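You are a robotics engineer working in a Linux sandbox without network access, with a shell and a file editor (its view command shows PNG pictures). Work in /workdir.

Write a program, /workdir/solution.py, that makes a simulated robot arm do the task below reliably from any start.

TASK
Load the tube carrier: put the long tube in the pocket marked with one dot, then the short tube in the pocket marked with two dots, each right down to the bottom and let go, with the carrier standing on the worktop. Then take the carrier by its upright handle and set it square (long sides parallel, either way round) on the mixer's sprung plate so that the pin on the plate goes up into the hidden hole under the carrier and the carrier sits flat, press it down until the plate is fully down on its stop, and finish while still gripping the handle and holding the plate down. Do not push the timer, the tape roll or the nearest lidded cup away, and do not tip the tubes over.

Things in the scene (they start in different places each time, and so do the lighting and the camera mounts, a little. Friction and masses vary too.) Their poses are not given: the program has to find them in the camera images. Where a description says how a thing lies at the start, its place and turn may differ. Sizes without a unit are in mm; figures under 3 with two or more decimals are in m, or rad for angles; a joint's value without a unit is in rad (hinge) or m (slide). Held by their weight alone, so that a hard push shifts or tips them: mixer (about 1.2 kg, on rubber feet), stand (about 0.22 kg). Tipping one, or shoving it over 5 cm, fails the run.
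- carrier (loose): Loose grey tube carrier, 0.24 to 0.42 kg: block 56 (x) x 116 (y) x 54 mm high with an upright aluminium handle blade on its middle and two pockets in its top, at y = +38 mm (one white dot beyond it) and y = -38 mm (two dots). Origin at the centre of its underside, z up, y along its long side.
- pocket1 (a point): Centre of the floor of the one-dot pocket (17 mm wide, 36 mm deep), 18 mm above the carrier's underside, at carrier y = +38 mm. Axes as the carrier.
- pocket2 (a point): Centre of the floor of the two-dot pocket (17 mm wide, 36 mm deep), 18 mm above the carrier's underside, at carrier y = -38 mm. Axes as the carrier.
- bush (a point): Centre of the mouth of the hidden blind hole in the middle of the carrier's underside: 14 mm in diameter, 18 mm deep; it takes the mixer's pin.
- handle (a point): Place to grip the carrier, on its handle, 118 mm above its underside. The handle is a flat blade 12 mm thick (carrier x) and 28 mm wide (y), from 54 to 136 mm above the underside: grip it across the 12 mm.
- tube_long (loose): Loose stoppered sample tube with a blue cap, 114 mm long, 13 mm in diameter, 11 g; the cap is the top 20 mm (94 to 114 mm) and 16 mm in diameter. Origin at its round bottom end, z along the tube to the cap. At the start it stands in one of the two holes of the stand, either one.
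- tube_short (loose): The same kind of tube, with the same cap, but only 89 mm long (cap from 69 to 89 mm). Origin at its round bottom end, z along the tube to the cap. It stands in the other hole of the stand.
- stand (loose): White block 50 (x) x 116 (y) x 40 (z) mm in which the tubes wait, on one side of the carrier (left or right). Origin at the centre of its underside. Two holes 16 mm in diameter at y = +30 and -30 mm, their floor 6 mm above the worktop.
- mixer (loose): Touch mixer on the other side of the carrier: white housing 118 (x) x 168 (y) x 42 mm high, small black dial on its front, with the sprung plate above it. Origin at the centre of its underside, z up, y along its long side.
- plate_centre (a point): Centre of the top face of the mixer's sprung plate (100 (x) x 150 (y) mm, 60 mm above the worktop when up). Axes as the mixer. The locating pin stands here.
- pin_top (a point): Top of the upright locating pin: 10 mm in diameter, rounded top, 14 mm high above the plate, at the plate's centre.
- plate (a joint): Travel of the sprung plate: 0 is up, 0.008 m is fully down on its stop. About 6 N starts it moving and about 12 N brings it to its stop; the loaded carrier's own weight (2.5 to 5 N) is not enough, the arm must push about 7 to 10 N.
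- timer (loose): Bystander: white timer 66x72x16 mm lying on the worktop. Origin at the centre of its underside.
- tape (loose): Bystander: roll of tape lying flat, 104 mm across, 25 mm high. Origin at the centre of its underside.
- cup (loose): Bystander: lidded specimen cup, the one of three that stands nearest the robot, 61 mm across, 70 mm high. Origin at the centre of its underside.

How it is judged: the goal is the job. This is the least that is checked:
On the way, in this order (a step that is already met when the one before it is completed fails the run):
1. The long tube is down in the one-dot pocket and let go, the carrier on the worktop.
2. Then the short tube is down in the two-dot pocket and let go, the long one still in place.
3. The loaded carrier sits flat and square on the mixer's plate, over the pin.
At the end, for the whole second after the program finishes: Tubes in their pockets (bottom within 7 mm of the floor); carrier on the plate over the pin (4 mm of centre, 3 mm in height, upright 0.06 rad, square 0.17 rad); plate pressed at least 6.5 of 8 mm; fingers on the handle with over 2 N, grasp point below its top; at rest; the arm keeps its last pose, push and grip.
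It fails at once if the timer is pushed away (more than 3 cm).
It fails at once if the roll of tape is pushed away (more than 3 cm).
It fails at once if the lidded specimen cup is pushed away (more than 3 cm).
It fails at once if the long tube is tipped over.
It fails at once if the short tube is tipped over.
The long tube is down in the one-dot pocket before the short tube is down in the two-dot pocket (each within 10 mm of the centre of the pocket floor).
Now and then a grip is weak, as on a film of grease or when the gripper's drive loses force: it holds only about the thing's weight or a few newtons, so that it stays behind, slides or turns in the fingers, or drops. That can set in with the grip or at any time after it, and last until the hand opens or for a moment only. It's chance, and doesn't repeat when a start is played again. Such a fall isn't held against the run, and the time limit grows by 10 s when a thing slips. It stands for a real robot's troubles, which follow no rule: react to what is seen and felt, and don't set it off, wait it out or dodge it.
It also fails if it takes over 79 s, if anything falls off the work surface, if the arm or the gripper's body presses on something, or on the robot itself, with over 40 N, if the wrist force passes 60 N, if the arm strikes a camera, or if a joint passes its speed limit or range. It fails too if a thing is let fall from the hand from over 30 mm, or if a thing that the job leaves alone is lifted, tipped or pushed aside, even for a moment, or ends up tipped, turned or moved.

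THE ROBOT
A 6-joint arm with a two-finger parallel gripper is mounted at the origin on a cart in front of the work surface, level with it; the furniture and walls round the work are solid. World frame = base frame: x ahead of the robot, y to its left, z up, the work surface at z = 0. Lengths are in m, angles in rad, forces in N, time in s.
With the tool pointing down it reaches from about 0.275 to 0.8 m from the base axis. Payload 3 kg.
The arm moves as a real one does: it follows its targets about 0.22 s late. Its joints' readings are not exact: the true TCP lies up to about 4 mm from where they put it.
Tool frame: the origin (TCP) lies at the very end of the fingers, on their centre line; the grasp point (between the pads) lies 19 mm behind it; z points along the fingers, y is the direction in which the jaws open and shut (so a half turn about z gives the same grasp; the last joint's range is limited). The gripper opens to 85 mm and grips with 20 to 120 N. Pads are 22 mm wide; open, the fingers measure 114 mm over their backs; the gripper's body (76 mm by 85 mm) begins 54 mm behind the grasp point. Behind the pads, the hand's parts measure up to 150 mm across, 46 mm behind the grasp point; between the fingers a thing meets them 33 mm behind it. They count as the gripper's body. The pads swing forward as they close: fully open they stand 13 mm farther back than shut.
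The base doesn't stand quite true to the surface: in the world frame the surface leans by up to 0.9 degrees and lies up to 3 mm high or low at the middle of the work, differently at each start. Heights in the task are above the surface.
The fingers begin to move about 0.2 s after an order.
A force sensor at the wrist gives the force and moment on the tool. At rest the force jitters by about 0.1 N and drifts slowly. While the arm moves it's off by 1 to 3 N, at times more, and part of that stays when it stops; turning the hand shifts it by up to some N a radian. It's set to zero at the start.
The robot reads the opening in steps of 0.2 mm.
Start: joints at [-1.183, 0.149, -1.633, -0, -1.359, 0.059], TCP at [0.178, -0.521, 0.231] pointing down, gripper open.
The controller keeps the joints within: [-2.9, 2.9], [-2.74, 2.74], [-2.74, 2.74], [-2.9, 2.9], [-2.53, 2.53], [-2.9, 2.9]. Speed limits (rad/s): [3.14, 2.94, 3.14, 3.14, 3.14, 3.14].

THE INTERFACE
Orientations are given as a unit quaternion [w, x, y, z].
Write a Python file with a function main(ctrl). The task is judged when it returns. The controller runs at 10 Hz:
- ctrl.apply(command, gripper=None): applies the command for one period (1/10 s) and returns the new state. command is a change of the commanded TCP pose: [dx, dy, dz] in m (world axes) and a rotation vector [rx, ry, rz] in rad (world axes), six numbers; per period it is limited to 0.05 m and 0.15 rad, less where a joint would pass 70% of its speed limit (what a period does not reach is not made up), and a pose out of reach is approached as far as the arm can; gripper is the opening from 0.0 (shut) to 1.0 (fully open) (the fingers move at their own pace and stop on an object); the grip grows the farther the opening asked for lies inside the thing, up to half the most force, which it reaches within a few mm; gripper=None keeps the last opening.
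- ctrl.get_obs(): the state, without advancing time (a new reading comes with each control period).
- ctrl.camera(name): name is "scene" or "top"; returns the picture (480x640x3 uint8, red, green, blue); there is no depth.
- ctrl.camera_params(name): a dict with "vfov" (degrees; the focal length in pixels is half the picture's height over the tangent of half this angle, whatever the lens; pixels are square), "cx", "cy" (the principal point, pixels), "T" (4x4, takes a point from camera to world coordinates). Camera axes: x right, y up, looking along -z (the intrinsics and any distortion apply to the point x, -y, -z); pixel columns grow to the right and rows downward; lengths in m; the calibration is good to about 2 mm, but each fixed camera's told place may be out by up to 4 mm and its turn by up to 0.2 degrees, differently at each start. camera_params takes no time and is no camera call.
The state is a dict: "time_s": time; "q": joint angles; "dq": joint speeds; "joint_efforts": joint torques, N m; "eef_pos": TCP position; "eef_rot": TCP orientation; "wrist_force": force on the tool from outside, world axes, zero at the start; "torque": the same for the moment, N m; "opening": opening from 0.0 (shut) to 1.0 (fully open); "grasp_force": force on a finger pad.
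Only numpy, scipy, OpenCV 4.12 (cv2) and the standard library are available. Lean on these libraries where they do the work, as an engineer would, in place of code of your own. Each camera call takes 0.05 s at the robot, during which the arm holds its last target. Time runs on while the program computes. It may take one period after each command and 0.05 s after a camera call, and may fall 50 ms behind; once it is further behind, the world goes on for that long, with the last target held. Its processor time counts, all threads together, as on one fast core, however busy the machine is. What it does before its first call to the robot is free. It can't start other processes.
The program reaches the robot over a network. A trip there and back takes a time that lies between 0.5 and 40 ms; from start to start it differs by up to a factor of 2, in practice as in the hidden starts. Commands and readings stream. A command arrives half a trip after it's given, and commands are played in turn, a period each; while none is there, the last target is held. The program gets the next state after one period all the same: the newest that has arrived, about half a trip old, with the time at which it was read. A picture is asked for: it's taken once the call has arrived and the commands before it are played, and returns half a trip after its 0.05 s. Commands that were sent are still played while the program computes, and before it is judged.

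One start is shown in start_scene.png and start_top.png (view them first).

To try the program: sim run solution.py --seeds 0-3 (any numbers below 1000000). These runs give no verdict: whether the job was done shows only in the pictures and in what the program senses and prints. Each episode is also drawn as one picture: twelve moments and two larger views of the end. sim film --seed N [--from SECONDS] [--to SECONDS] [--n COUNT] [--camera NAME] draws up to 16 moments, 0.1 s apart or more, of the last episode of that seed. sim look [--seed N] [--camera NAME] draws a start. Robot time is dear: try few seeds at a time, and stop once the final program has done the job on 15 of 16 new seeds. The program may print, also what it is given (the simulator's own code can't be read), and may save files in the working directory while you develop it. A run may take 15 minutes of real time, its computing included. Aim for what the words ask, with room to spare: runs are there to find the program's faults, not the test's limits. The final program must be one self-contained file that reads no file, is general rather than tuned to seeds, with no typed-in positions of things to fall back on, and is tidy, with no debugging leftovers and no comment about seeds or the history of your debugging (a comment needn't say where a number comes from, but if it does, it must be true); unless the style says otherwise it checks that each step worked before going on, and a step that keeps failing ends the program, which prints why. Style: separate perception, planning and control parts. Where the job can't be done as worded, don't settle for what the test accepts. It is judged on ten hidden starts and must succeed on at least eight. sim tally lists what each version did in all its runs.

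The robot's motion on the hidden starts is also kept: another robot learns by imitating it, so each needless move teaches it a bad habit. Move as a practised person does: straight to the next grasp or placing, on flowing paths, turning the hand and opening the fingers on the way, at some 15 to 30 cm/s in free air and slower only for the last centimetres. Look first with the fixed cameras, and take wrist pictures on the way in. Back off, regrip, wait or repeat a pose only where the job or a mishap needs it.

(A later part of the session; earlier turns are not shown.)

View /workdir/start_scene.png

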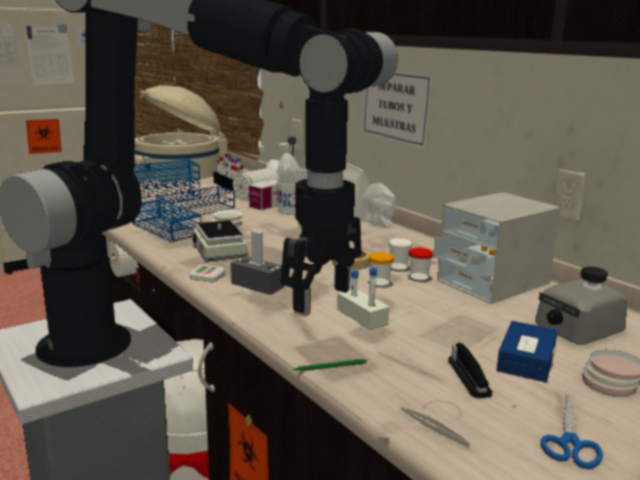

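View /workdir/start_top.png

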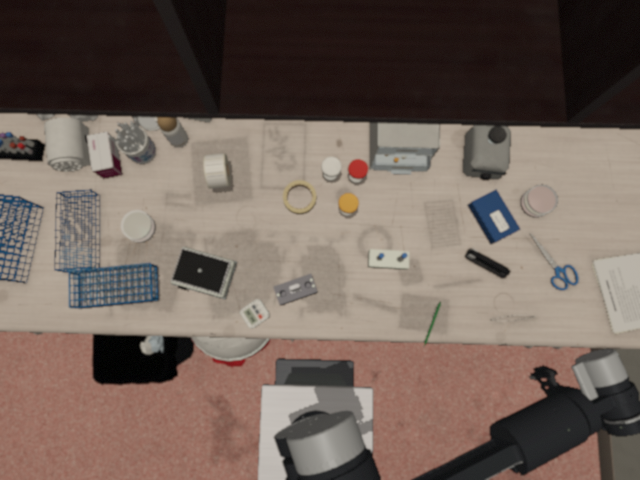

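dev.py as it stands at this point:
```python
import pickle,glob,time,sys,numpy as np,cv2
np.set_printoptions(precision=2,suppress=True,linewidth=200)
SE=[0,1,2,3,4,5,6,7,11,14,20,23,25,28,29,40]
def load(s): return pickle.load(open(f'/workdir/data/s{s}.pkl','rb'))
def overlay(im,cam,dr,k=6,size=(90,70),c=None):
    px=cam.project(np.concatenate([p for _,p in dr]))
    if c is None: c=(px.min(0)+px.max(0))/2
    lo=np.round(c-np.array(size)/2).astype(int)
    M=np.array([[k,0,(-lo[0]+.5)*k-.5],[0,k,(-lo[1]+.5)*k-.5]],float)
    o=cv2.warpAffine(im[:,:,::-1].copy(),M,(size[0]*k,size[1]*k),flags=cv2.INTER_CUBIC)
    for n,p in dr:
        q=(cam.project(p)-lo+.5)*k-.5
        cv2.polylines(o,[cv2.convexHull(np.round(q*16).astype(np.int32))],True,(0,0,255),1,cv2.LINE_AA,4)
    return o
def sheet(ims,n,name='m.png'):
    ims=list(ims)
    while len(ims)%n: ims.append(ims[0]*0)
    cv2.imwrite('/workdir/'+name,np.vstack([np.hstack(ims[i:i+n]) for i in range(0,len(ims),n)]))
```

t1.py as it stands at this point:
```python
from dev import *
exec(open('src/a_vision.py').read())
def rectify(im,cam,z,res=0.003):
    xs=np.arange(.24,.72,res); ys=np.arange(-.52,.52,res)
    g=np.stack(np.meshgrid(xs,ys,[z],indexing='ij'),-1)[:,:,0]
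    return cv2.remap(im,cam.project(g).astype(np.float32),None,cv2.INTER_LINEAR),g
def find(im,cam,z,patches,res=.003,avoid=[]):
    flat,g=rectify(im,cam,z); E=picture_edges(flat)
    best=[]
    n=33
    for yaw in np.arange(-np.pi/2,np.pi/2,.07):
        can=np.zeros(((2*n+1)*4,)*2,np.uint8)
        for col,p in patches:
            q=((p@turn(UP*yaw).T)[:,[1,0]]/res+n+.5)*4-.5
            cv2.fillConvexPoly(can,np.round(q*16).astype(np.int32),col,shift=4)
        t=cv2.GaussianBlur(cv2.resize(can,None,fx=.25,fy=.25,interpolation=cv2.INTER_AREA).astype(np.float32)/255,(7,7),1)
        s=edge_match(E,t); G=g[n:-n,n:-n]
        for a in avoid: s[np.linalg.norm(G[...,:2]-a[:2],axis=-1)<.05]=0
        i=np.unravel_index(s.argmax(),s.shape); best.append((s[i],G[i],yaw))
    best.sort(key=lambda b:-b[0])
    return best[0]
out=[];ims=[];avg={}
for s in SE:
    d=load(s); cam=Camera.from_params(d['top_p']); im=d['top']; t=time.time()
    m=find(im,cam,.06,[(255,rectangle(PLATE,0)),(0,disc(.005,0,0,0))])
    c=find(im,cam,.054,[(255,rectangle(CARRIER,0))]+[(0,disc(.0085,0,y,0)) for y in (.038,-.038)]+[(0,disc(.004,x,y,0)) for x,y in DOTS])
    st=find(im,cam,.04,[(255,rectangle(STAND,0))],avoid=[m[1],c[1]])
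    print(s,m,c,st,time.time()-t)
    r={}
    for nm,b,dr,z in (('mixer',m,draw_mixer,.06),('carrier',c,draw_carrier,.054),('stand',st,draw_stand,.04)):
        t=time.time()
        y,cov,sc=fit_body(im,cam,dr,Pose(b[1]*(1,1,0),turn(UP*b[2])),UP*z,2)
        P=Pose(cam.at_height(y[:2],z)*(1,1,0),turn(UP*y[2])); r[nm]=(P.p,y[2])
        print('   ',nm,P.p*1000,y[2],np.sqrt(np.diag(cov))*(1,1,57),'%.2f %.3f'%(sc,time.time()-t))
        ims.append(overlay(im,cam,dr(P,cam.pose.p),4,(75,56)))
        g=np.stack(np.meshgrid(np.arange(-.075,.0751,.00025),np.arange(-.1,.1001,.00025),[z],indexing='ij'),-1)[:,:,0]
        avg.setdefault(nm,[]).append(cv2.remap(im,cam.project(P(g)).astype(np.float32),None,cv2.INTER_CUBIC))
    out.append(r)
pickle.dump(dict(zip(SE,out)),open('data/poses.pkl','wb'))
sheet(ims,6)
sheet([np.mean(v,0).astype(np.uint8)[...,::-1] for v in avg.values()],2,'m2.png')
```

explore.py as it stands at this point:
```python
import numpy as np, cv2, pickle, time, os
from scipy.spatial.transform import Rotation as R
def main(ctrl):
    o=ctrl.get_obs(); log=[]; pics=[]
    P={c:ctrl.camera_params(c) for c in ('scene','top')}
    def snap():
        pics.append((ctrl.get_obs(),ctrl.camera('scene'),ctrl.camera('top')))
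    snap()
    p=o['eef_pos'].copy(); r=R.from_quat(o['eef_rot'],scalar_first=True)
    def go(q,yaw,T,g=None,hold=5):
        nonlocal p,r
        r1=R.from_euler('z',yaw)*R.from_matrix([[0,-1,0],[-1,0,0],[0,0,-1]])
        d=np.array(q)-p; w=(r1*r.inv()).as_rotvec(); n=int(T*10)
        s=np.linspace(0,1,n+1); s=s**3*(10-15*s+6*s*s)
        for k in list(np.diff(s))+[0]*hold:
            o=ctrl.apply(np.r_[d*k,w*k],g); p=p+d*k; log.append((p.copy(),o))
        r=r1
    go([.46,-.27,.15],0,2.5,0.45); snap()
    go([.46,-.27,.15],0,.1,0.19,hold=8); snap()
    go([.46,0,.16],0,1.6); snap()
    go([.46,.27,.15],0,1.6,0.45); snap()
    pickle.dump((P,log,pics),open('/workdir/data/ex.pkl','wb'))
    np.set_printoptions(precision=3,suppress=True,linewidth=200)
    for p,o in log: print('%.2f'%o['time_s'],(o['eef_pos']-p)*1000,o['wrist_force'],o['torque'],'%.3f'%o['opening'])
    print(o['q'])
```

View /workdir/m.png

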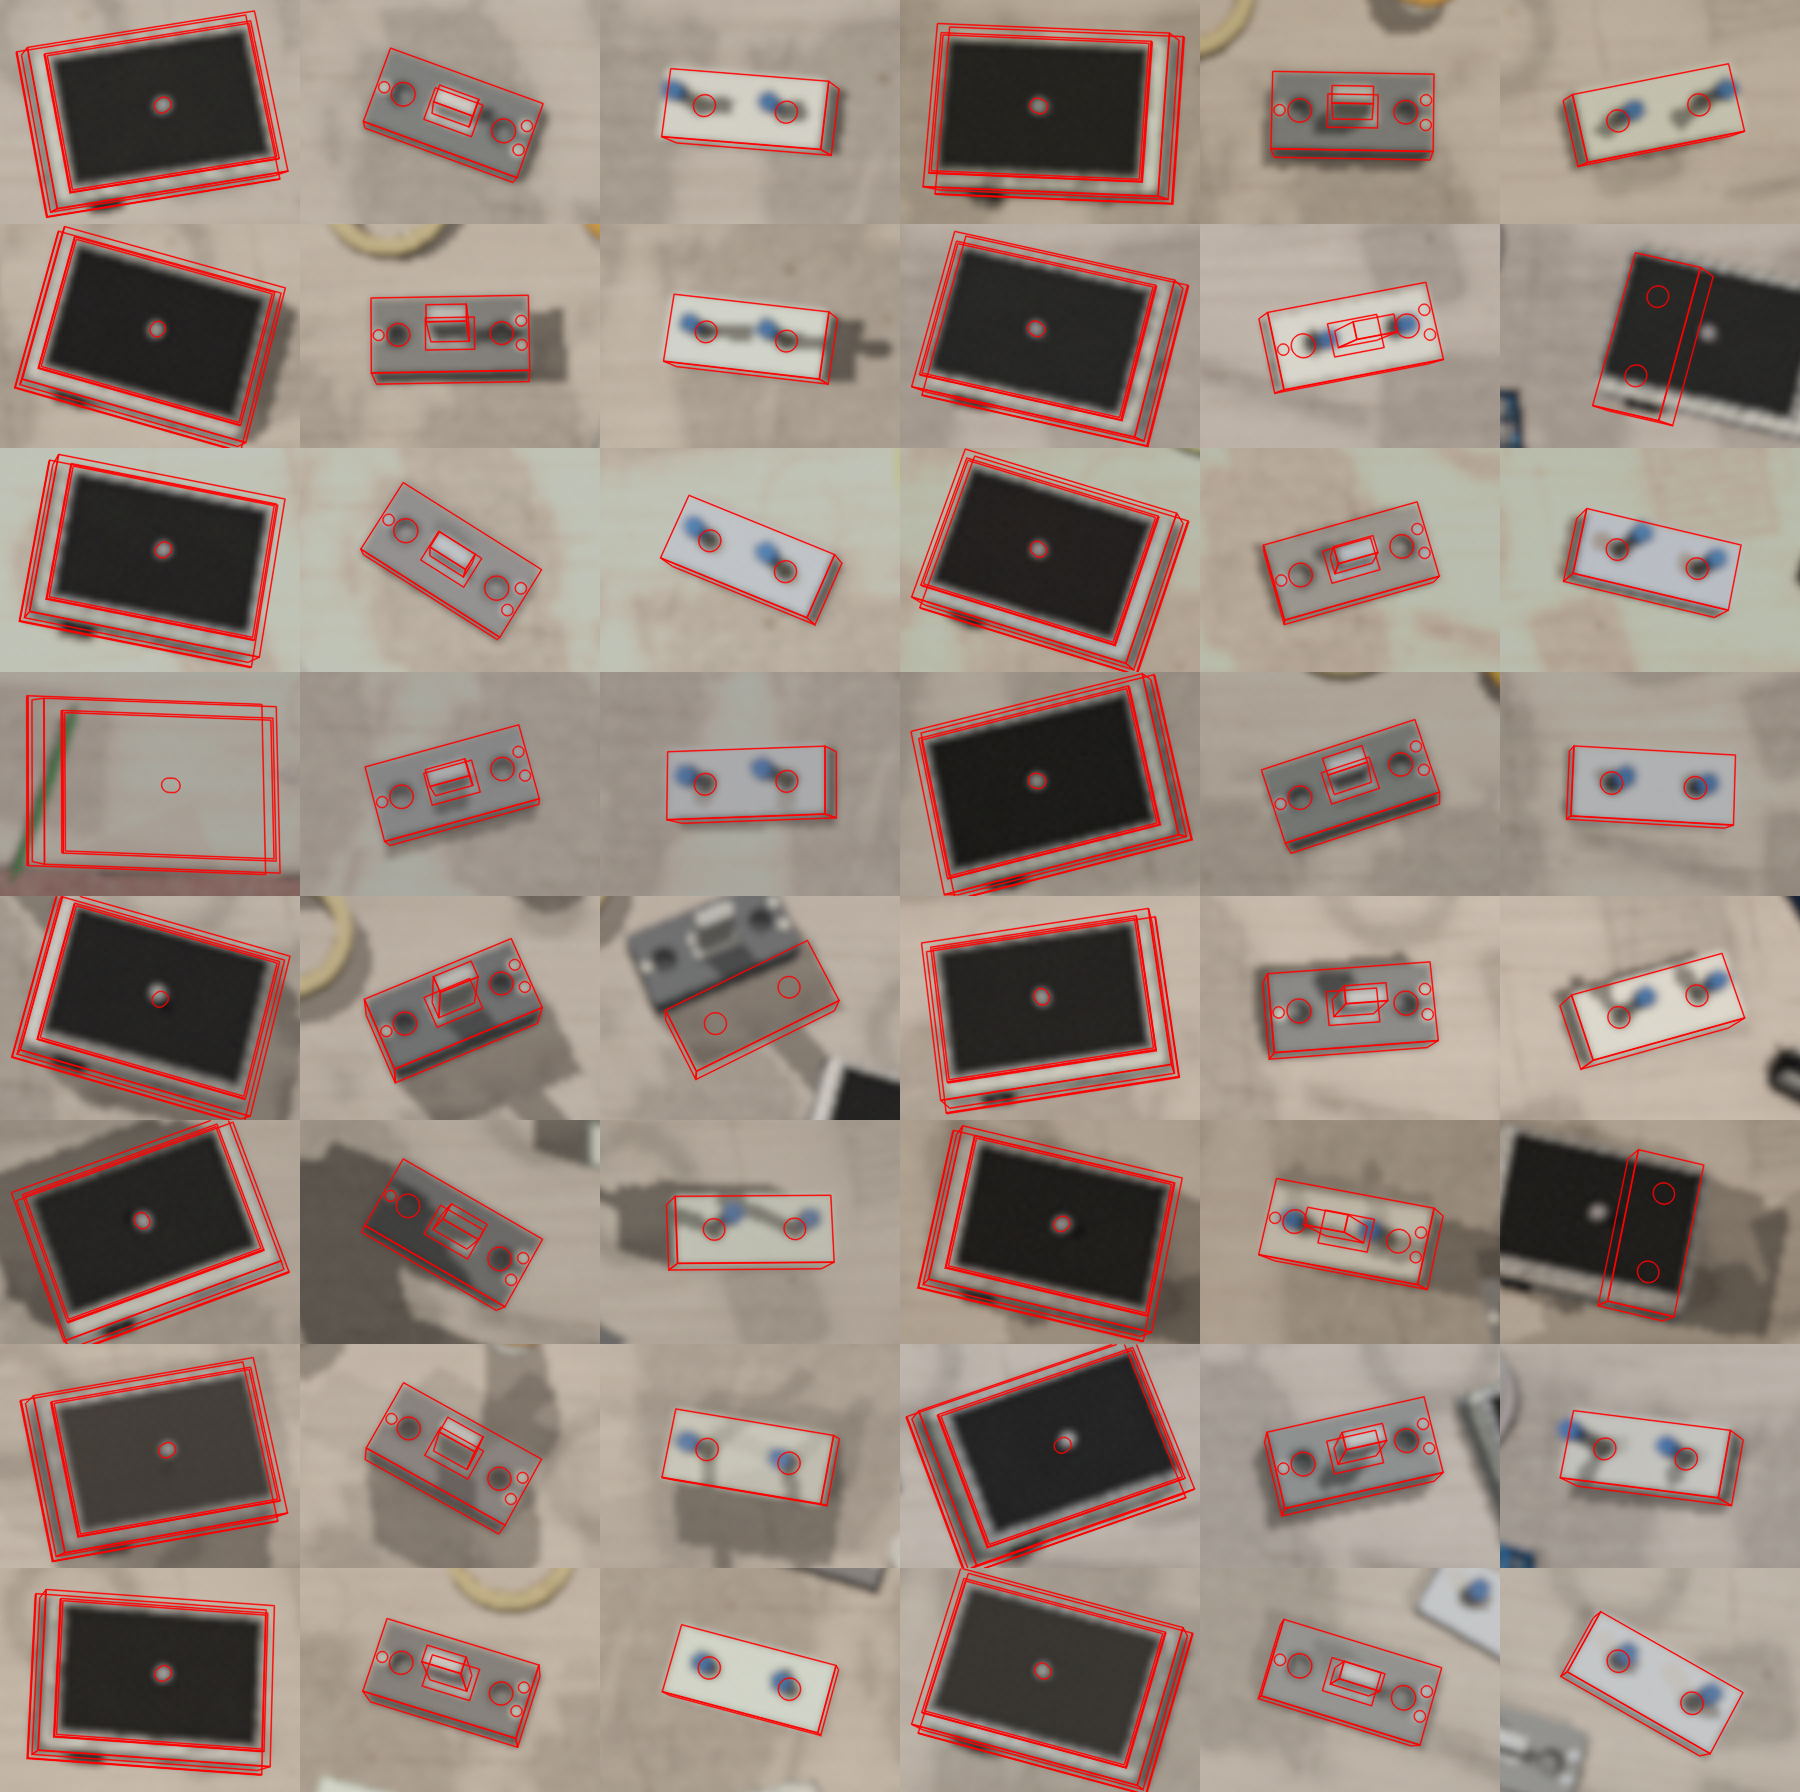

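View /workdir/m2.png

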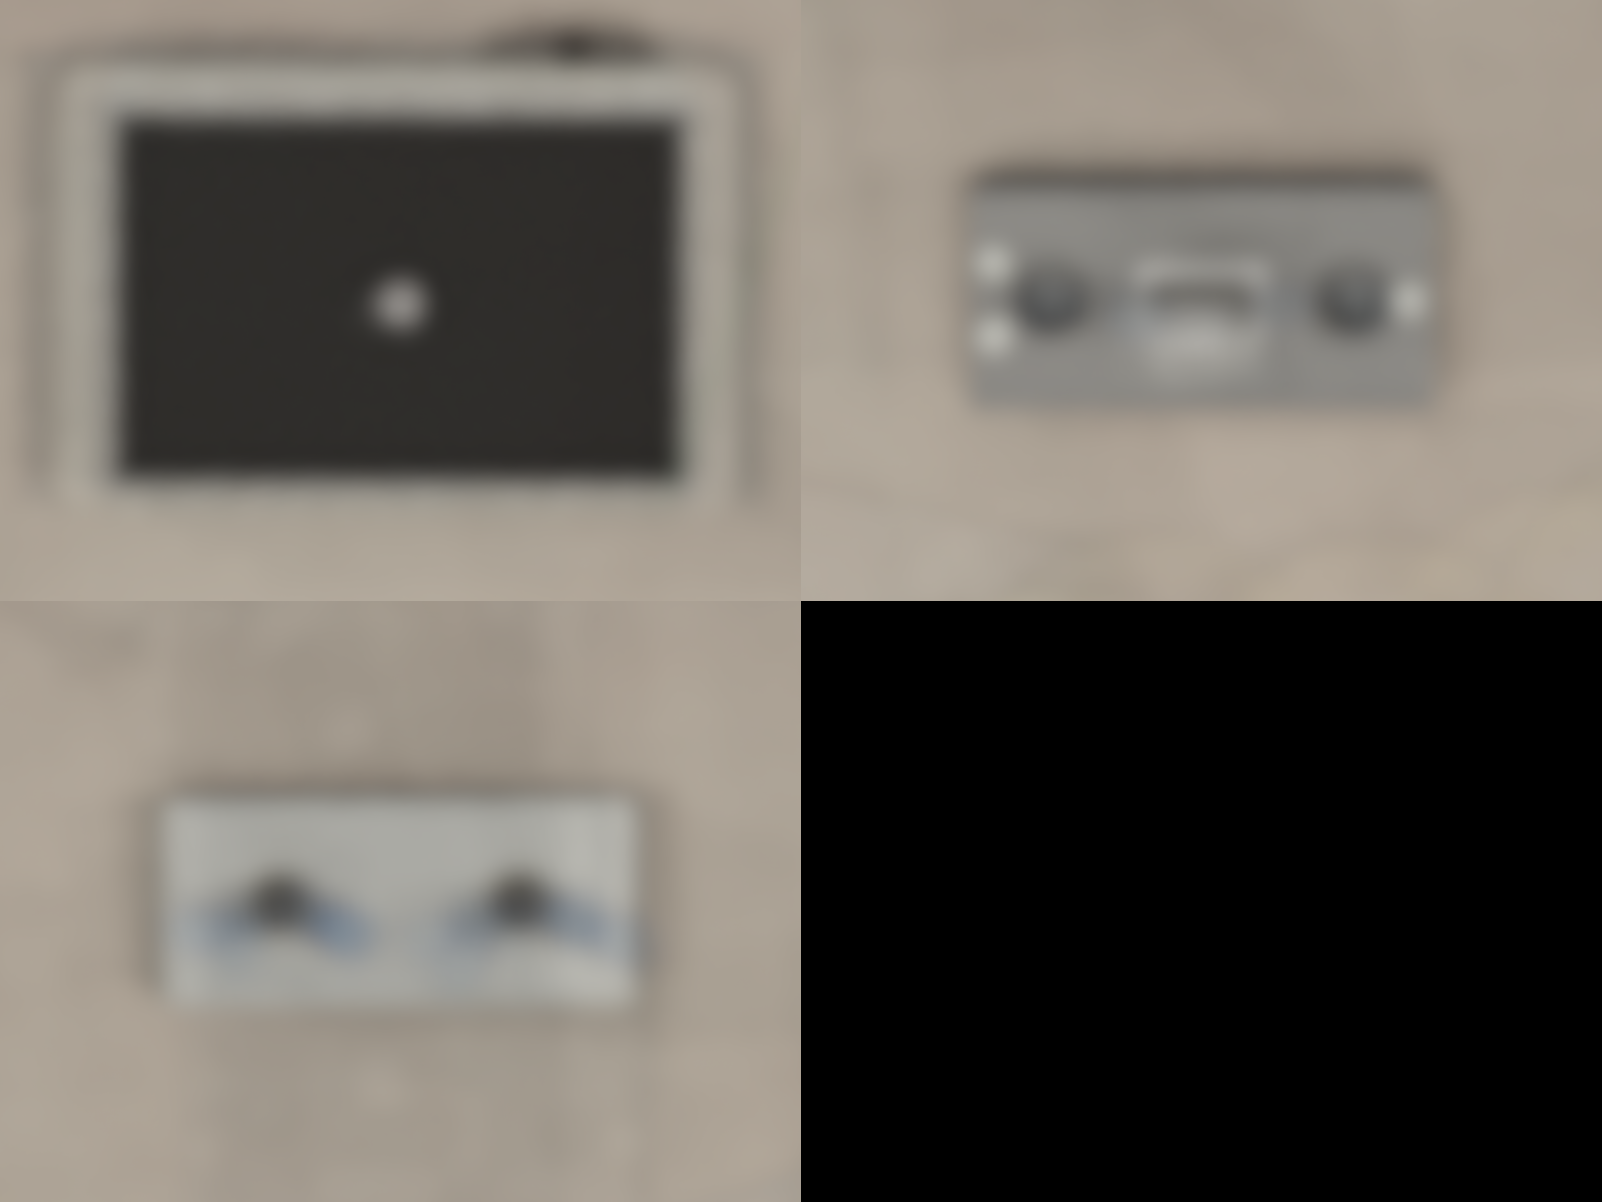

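```bash
cd /workdir; cat > t2.py <<'E'
from dev import *
exec(open('src/a_vision.py').read())
poses=pickle.load(open('data/poses.pkl','rb'))
def tool(o): return Pose(o['eef_pos'],Rotation.from_quat(o['eef_rot'],scalar_first=True).as_matrix())
# wrist dims
P,log,pics=pickle.load(open('data/ex.pkl','rb'))
views=[(load(s)['scene'],load(s)['scene_p'],load(s)['obs']) for s in SE[:11]]+[(s,P['scene'],o) for o,s,t in pics[1:]]
ims=[];res=[]
for im,cp,o in views:
    cam=Camera.from_params(cp); T=tool(o); ac=cam.across(T.p); k=np.linalg.norm(ac[0])
    base=np.array([.043,.027,.030,.2,.225,.15])
    def dr(t):
        r0,r1,r2,z1,z2,z0=base+t[2:]*k; Q=T.shifted(t[:2]@ac)
        w=o['opening']*.0425; tip=-.013*(o['opening'])**2
        f=[]
        for sg in sorted((-1,1),key=lambda sg:-np.linalg.norm(Q([0,sg*.02,0])-cam.pose.p)):
            f+=[('f%d'%sg,Q(np.r_[rectangle((.022,.013),tip),rectangle((.022,.013),tip-.03)]+(0,sg*(w+.0065),0)))]
        return f+cylinder('c',Q,r0,-z0,-z1)+cylinder('r',Q,r1,-z1,-z2)+cylinder('l',Q,r2,-z2,-.30)
    sh,sc=best_shift(im,cam,dr(np.zeros(8)),8)
    t,cov=fit_drawing(im,cam,dr,[*sh,0,0,0,0,0,0],10)
    print(t[:2]*k*1000,(base+t[2:]*k)*1000,sc); res.append(base+t[2:]*k)
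    ims.append(overlay(im,cam,dr(t),3,(120,260)))
sheet(ims[:6]+ims[-4:],5)
for blur in (.8,.9,1,1.1,1.2):
  for cn in ('top','scene'):
    e=[]
    for s in (0,1,2,4,5,7):
        d=load(s);cam=Camera.from_params(d[cn+'_p']);p,y=poses[s]['stand']; T=Pose(p,turn(UP*y))
        if cn=='top': p,y=poses[s]['carrier']; T=Pose(p,turn(UP*y))
        Window.BLUR=blur; f=draw_carrier if cn=='top' else draw_stand
        e.append(np.sqrt(fit_body(d[cn],cam,f,T,UP*.04,6)[1][0,0]))
    print(blur,cn,np.array(e)*100)
Window.BLUR=1
ims=[]
for cn in ('top','scene'):
  for s in (0,1,2,3,4,5,7,14,20,29):
    d=load(s);cam=Camera.from_params(d[cn+'_p']);p,y=poses[s]['mixer']; T=Pose(p,turn(UP*y)); ac=cam.across(p);k=np.linalg.norm(ac[0]); eye=cam.pose.p
    base=np.array([.092,.142,.004,.124,.174,.004])
    def dr(t):
        a,b,th,bx,by,bh=base+t[3:]*k; Q=Pose(p+t[:2]@ac,turn(UP*(y+t[2]*.05))); top=.06
        pin = np.r_[disc(0.005, 0, 0, top), disc(0.005, 0, 0, top + 0.010), disc(0.003, 0, 0, top + 0.0135)]
        return box("base",Q,(bx,by),0,bh,eye)+box("housing",Q,HOUSING,bh,.042,eye)+box("plate",Q,PLATE,top-th,top,eye)+[("mat",Q(rectangle((a,b),top))),("pin",Q(pin))]
    sh,sc=best_shift(d[cn],cam,dr(np.zeros(9)),8)
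    t,cov=fit_drawing(d[cn],cam,dr,[*sh]+[0]*7,10)
    print(cn,t[:3]*(k*1000,k*1000,2.86),(base+t[3:]*k)*1000,sc)
    if cn=='scene': ims.append(overlay(d[cn],cam,dr(t),5,(110,80)))
sheet(ims[:9],3,'m2.png')
E
OMP_NUM_THREADS=1 python3 t2.py
```

View /workdir/m.png

View /workdir/m2.png

```text
[0.6  6.08] [ 37.48  25.54  25.26 193.44 231.1  137.91] 0.1244955062866211
[-4.13  0.82] [ 42.55  30.32  30.42 192.96 216.02 137.14] 0.13854293525218964
[-10.94  -7.58] [ 43.52  31.64  31.44 201.46 217.98 141.29] 0.13008975982666016
[-0.51 -0.48] [ 39.35  27.04  27.48 192.74 221.92 140.49] 0.13610078394412994
[-11.17  -1.41] [ 44.75  32.17  32.21 196.77 215.49 136.79] 0.1402187943458557
[1.36 0.89] [ 38.99  27.34  27.33 192.39 214.61 137.  ] 0.12127328664064407
[-1.34  6.86] [ 49.04  25.5   25.29 195.07 219.7  155.66] 0.14180061221122742
[ 1.71 -6.97] [ 40.3   28.69  28.41 199.08 220.61 137.5 ] 0.16393136978149414
[-10.58  -3.55] [ 44.03  32.28  31.94 197.32 217.46 136.72] 0.18771915137767792
[-0.89  6.04] [ 40.62  27.93  28.82 192.3  227.24 140.2 ] 0.14267151057720184
[0.04 1.51] [ 38.26  25.9   26.57 191.67 224.4  137.71] 0.16383162140846252
[-0.8   3.12] [ 40.62  30.22  30.44 193.85 222.52 131.37] 0.13972073793411255
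[-2.88  1.26] [ 44.29  32.18  32.34 195.96 216.06 133.59] 0.1773284673690796
[4.69 8.37] [ 37.54  24.27  24.72 188.7  209.41 132.84] 0.17060209810733795
[  8.22 -21.6 ] [ 36.25  21.74  24.86 200.49 219.91 142.87] 0.19729678332805634
0.8 top [11.09 10.89  9.84 13.05 13.94  8.17]
0.8 scene [14.89  8.2  16.95  6.01 10.47 13.45]
0.9 top [11.98 11.43 10.83 13.57 15.86  8.25]
0.9 scene [15.64  9.27 17.16  6.23 10.66 14.23]
1 top [13.88 12.32 11.93 14.62 17.3   9.05]
1 scene [17.48  9.15 17.75  7.5  11.55 14.  ]
1.1 top [15.59 13.62 13.03 15.74 19.54  9.93]
1.1 scene [17.93 10.99 18.81  9.45 11.25 14.78]
1.2 top [17.79 15.55 14.06 17.02 22.77 11.54]
1.2 scene [19.86 12.82 18.88 11.18 11.59 15.29]
top [-0.48 -0.44 -0.29] [ 90.03 139.42  28.56 128.38 172.59  14.47] 0.5874422192573547
top [ 1.21 -0.61 -0.33] [ 90.14 139.98  30.24 120.87 157.66  11.89] 0.6531507968902588
top [-1.33 -0.67 -0.28] [ 89.51 139.53  31.53 126.84 168.71  26.3 ] 0.6054442524909973
top [ 0.53 -0.26 -0.26] [ 90.2  139.23  23.44 122.41 168.52   4.75] 0.6338691115379333
top [-0.85 -1.02 -0.06] [ 89.11 139.53 -20.23 132.95 183.57  20.56] 0.6606274247169495
top [ 0.99 -0.92 -0.24] [ 89.26 139.33 -23.55 121.41 169.32  27.6 ] 0.6982043385505676
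top [ 0.63 -0.3  -0.33] [ 90.47 139.74 -23.08 122.73 172.71  23.09] 0.663110077381134
top [ 0.43 -0.53 -0.31] [ 90.05 139.16  29.56 117.25 159.67  17.04] 0.647367000579834
top [ 1.04 -0.11 -0.07] [ 89.91 140.12  34.02 121.54 168.46  23.8 ] 0.56541907787323
top [-0.52 -0.24 -0.55] [ 89.83 140.19  12.37 119.93 178.83  17.41] 0.6657889485359192
scene [-1.47  3.12 -1.16] [ 90.92 144.39   3.07 125.6  177.99   2.4 ] 0.6471982598304749
scene [ 5.47  1.71 -1.09] [ 88.73 136.38  15.9  120.17 163.3   11.1 ] 0.6319915056228638
scene [-8.72  0.08 -0.67] [ 90.92 147.62   6.5  117.18 188.86   4.5 ] 0.5401738882064819
scene [-2.6  -3.23 -0.46] [ 92.25 140.77  18.29 115.9  169.97  10.36] 0.6138578653335571
scene [-1.48  4.19  0.4 ] [ 91.57 138.26  10.   122.38 172.04   3.02] 0.6846400499343872
scene [-1.59  1.38 -0.32] [ 90.41 138.83  16.89 116.72 174.75   7.24] 0.4986998438835144
scene [-0.97  3.05 -1.04] [ 92.09 144.06   4.73 122.48 173.85   5.02] 0.6764795780181885
scene [0.18 2.75 0.49] [ 90.76 136.76  15.09 119.39 196.26   3.13] 0.2206110656261444
scene [0.55 2.98 1.39] [ 87.19 134.11   4.83 131.96 157.43   5.06] 0.29810643196105957
scene [ 6.3   6.24 -0.32] [ 91.63 137.03   3.63 118.76 166.81   7.34] 0.5807301998138428
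```

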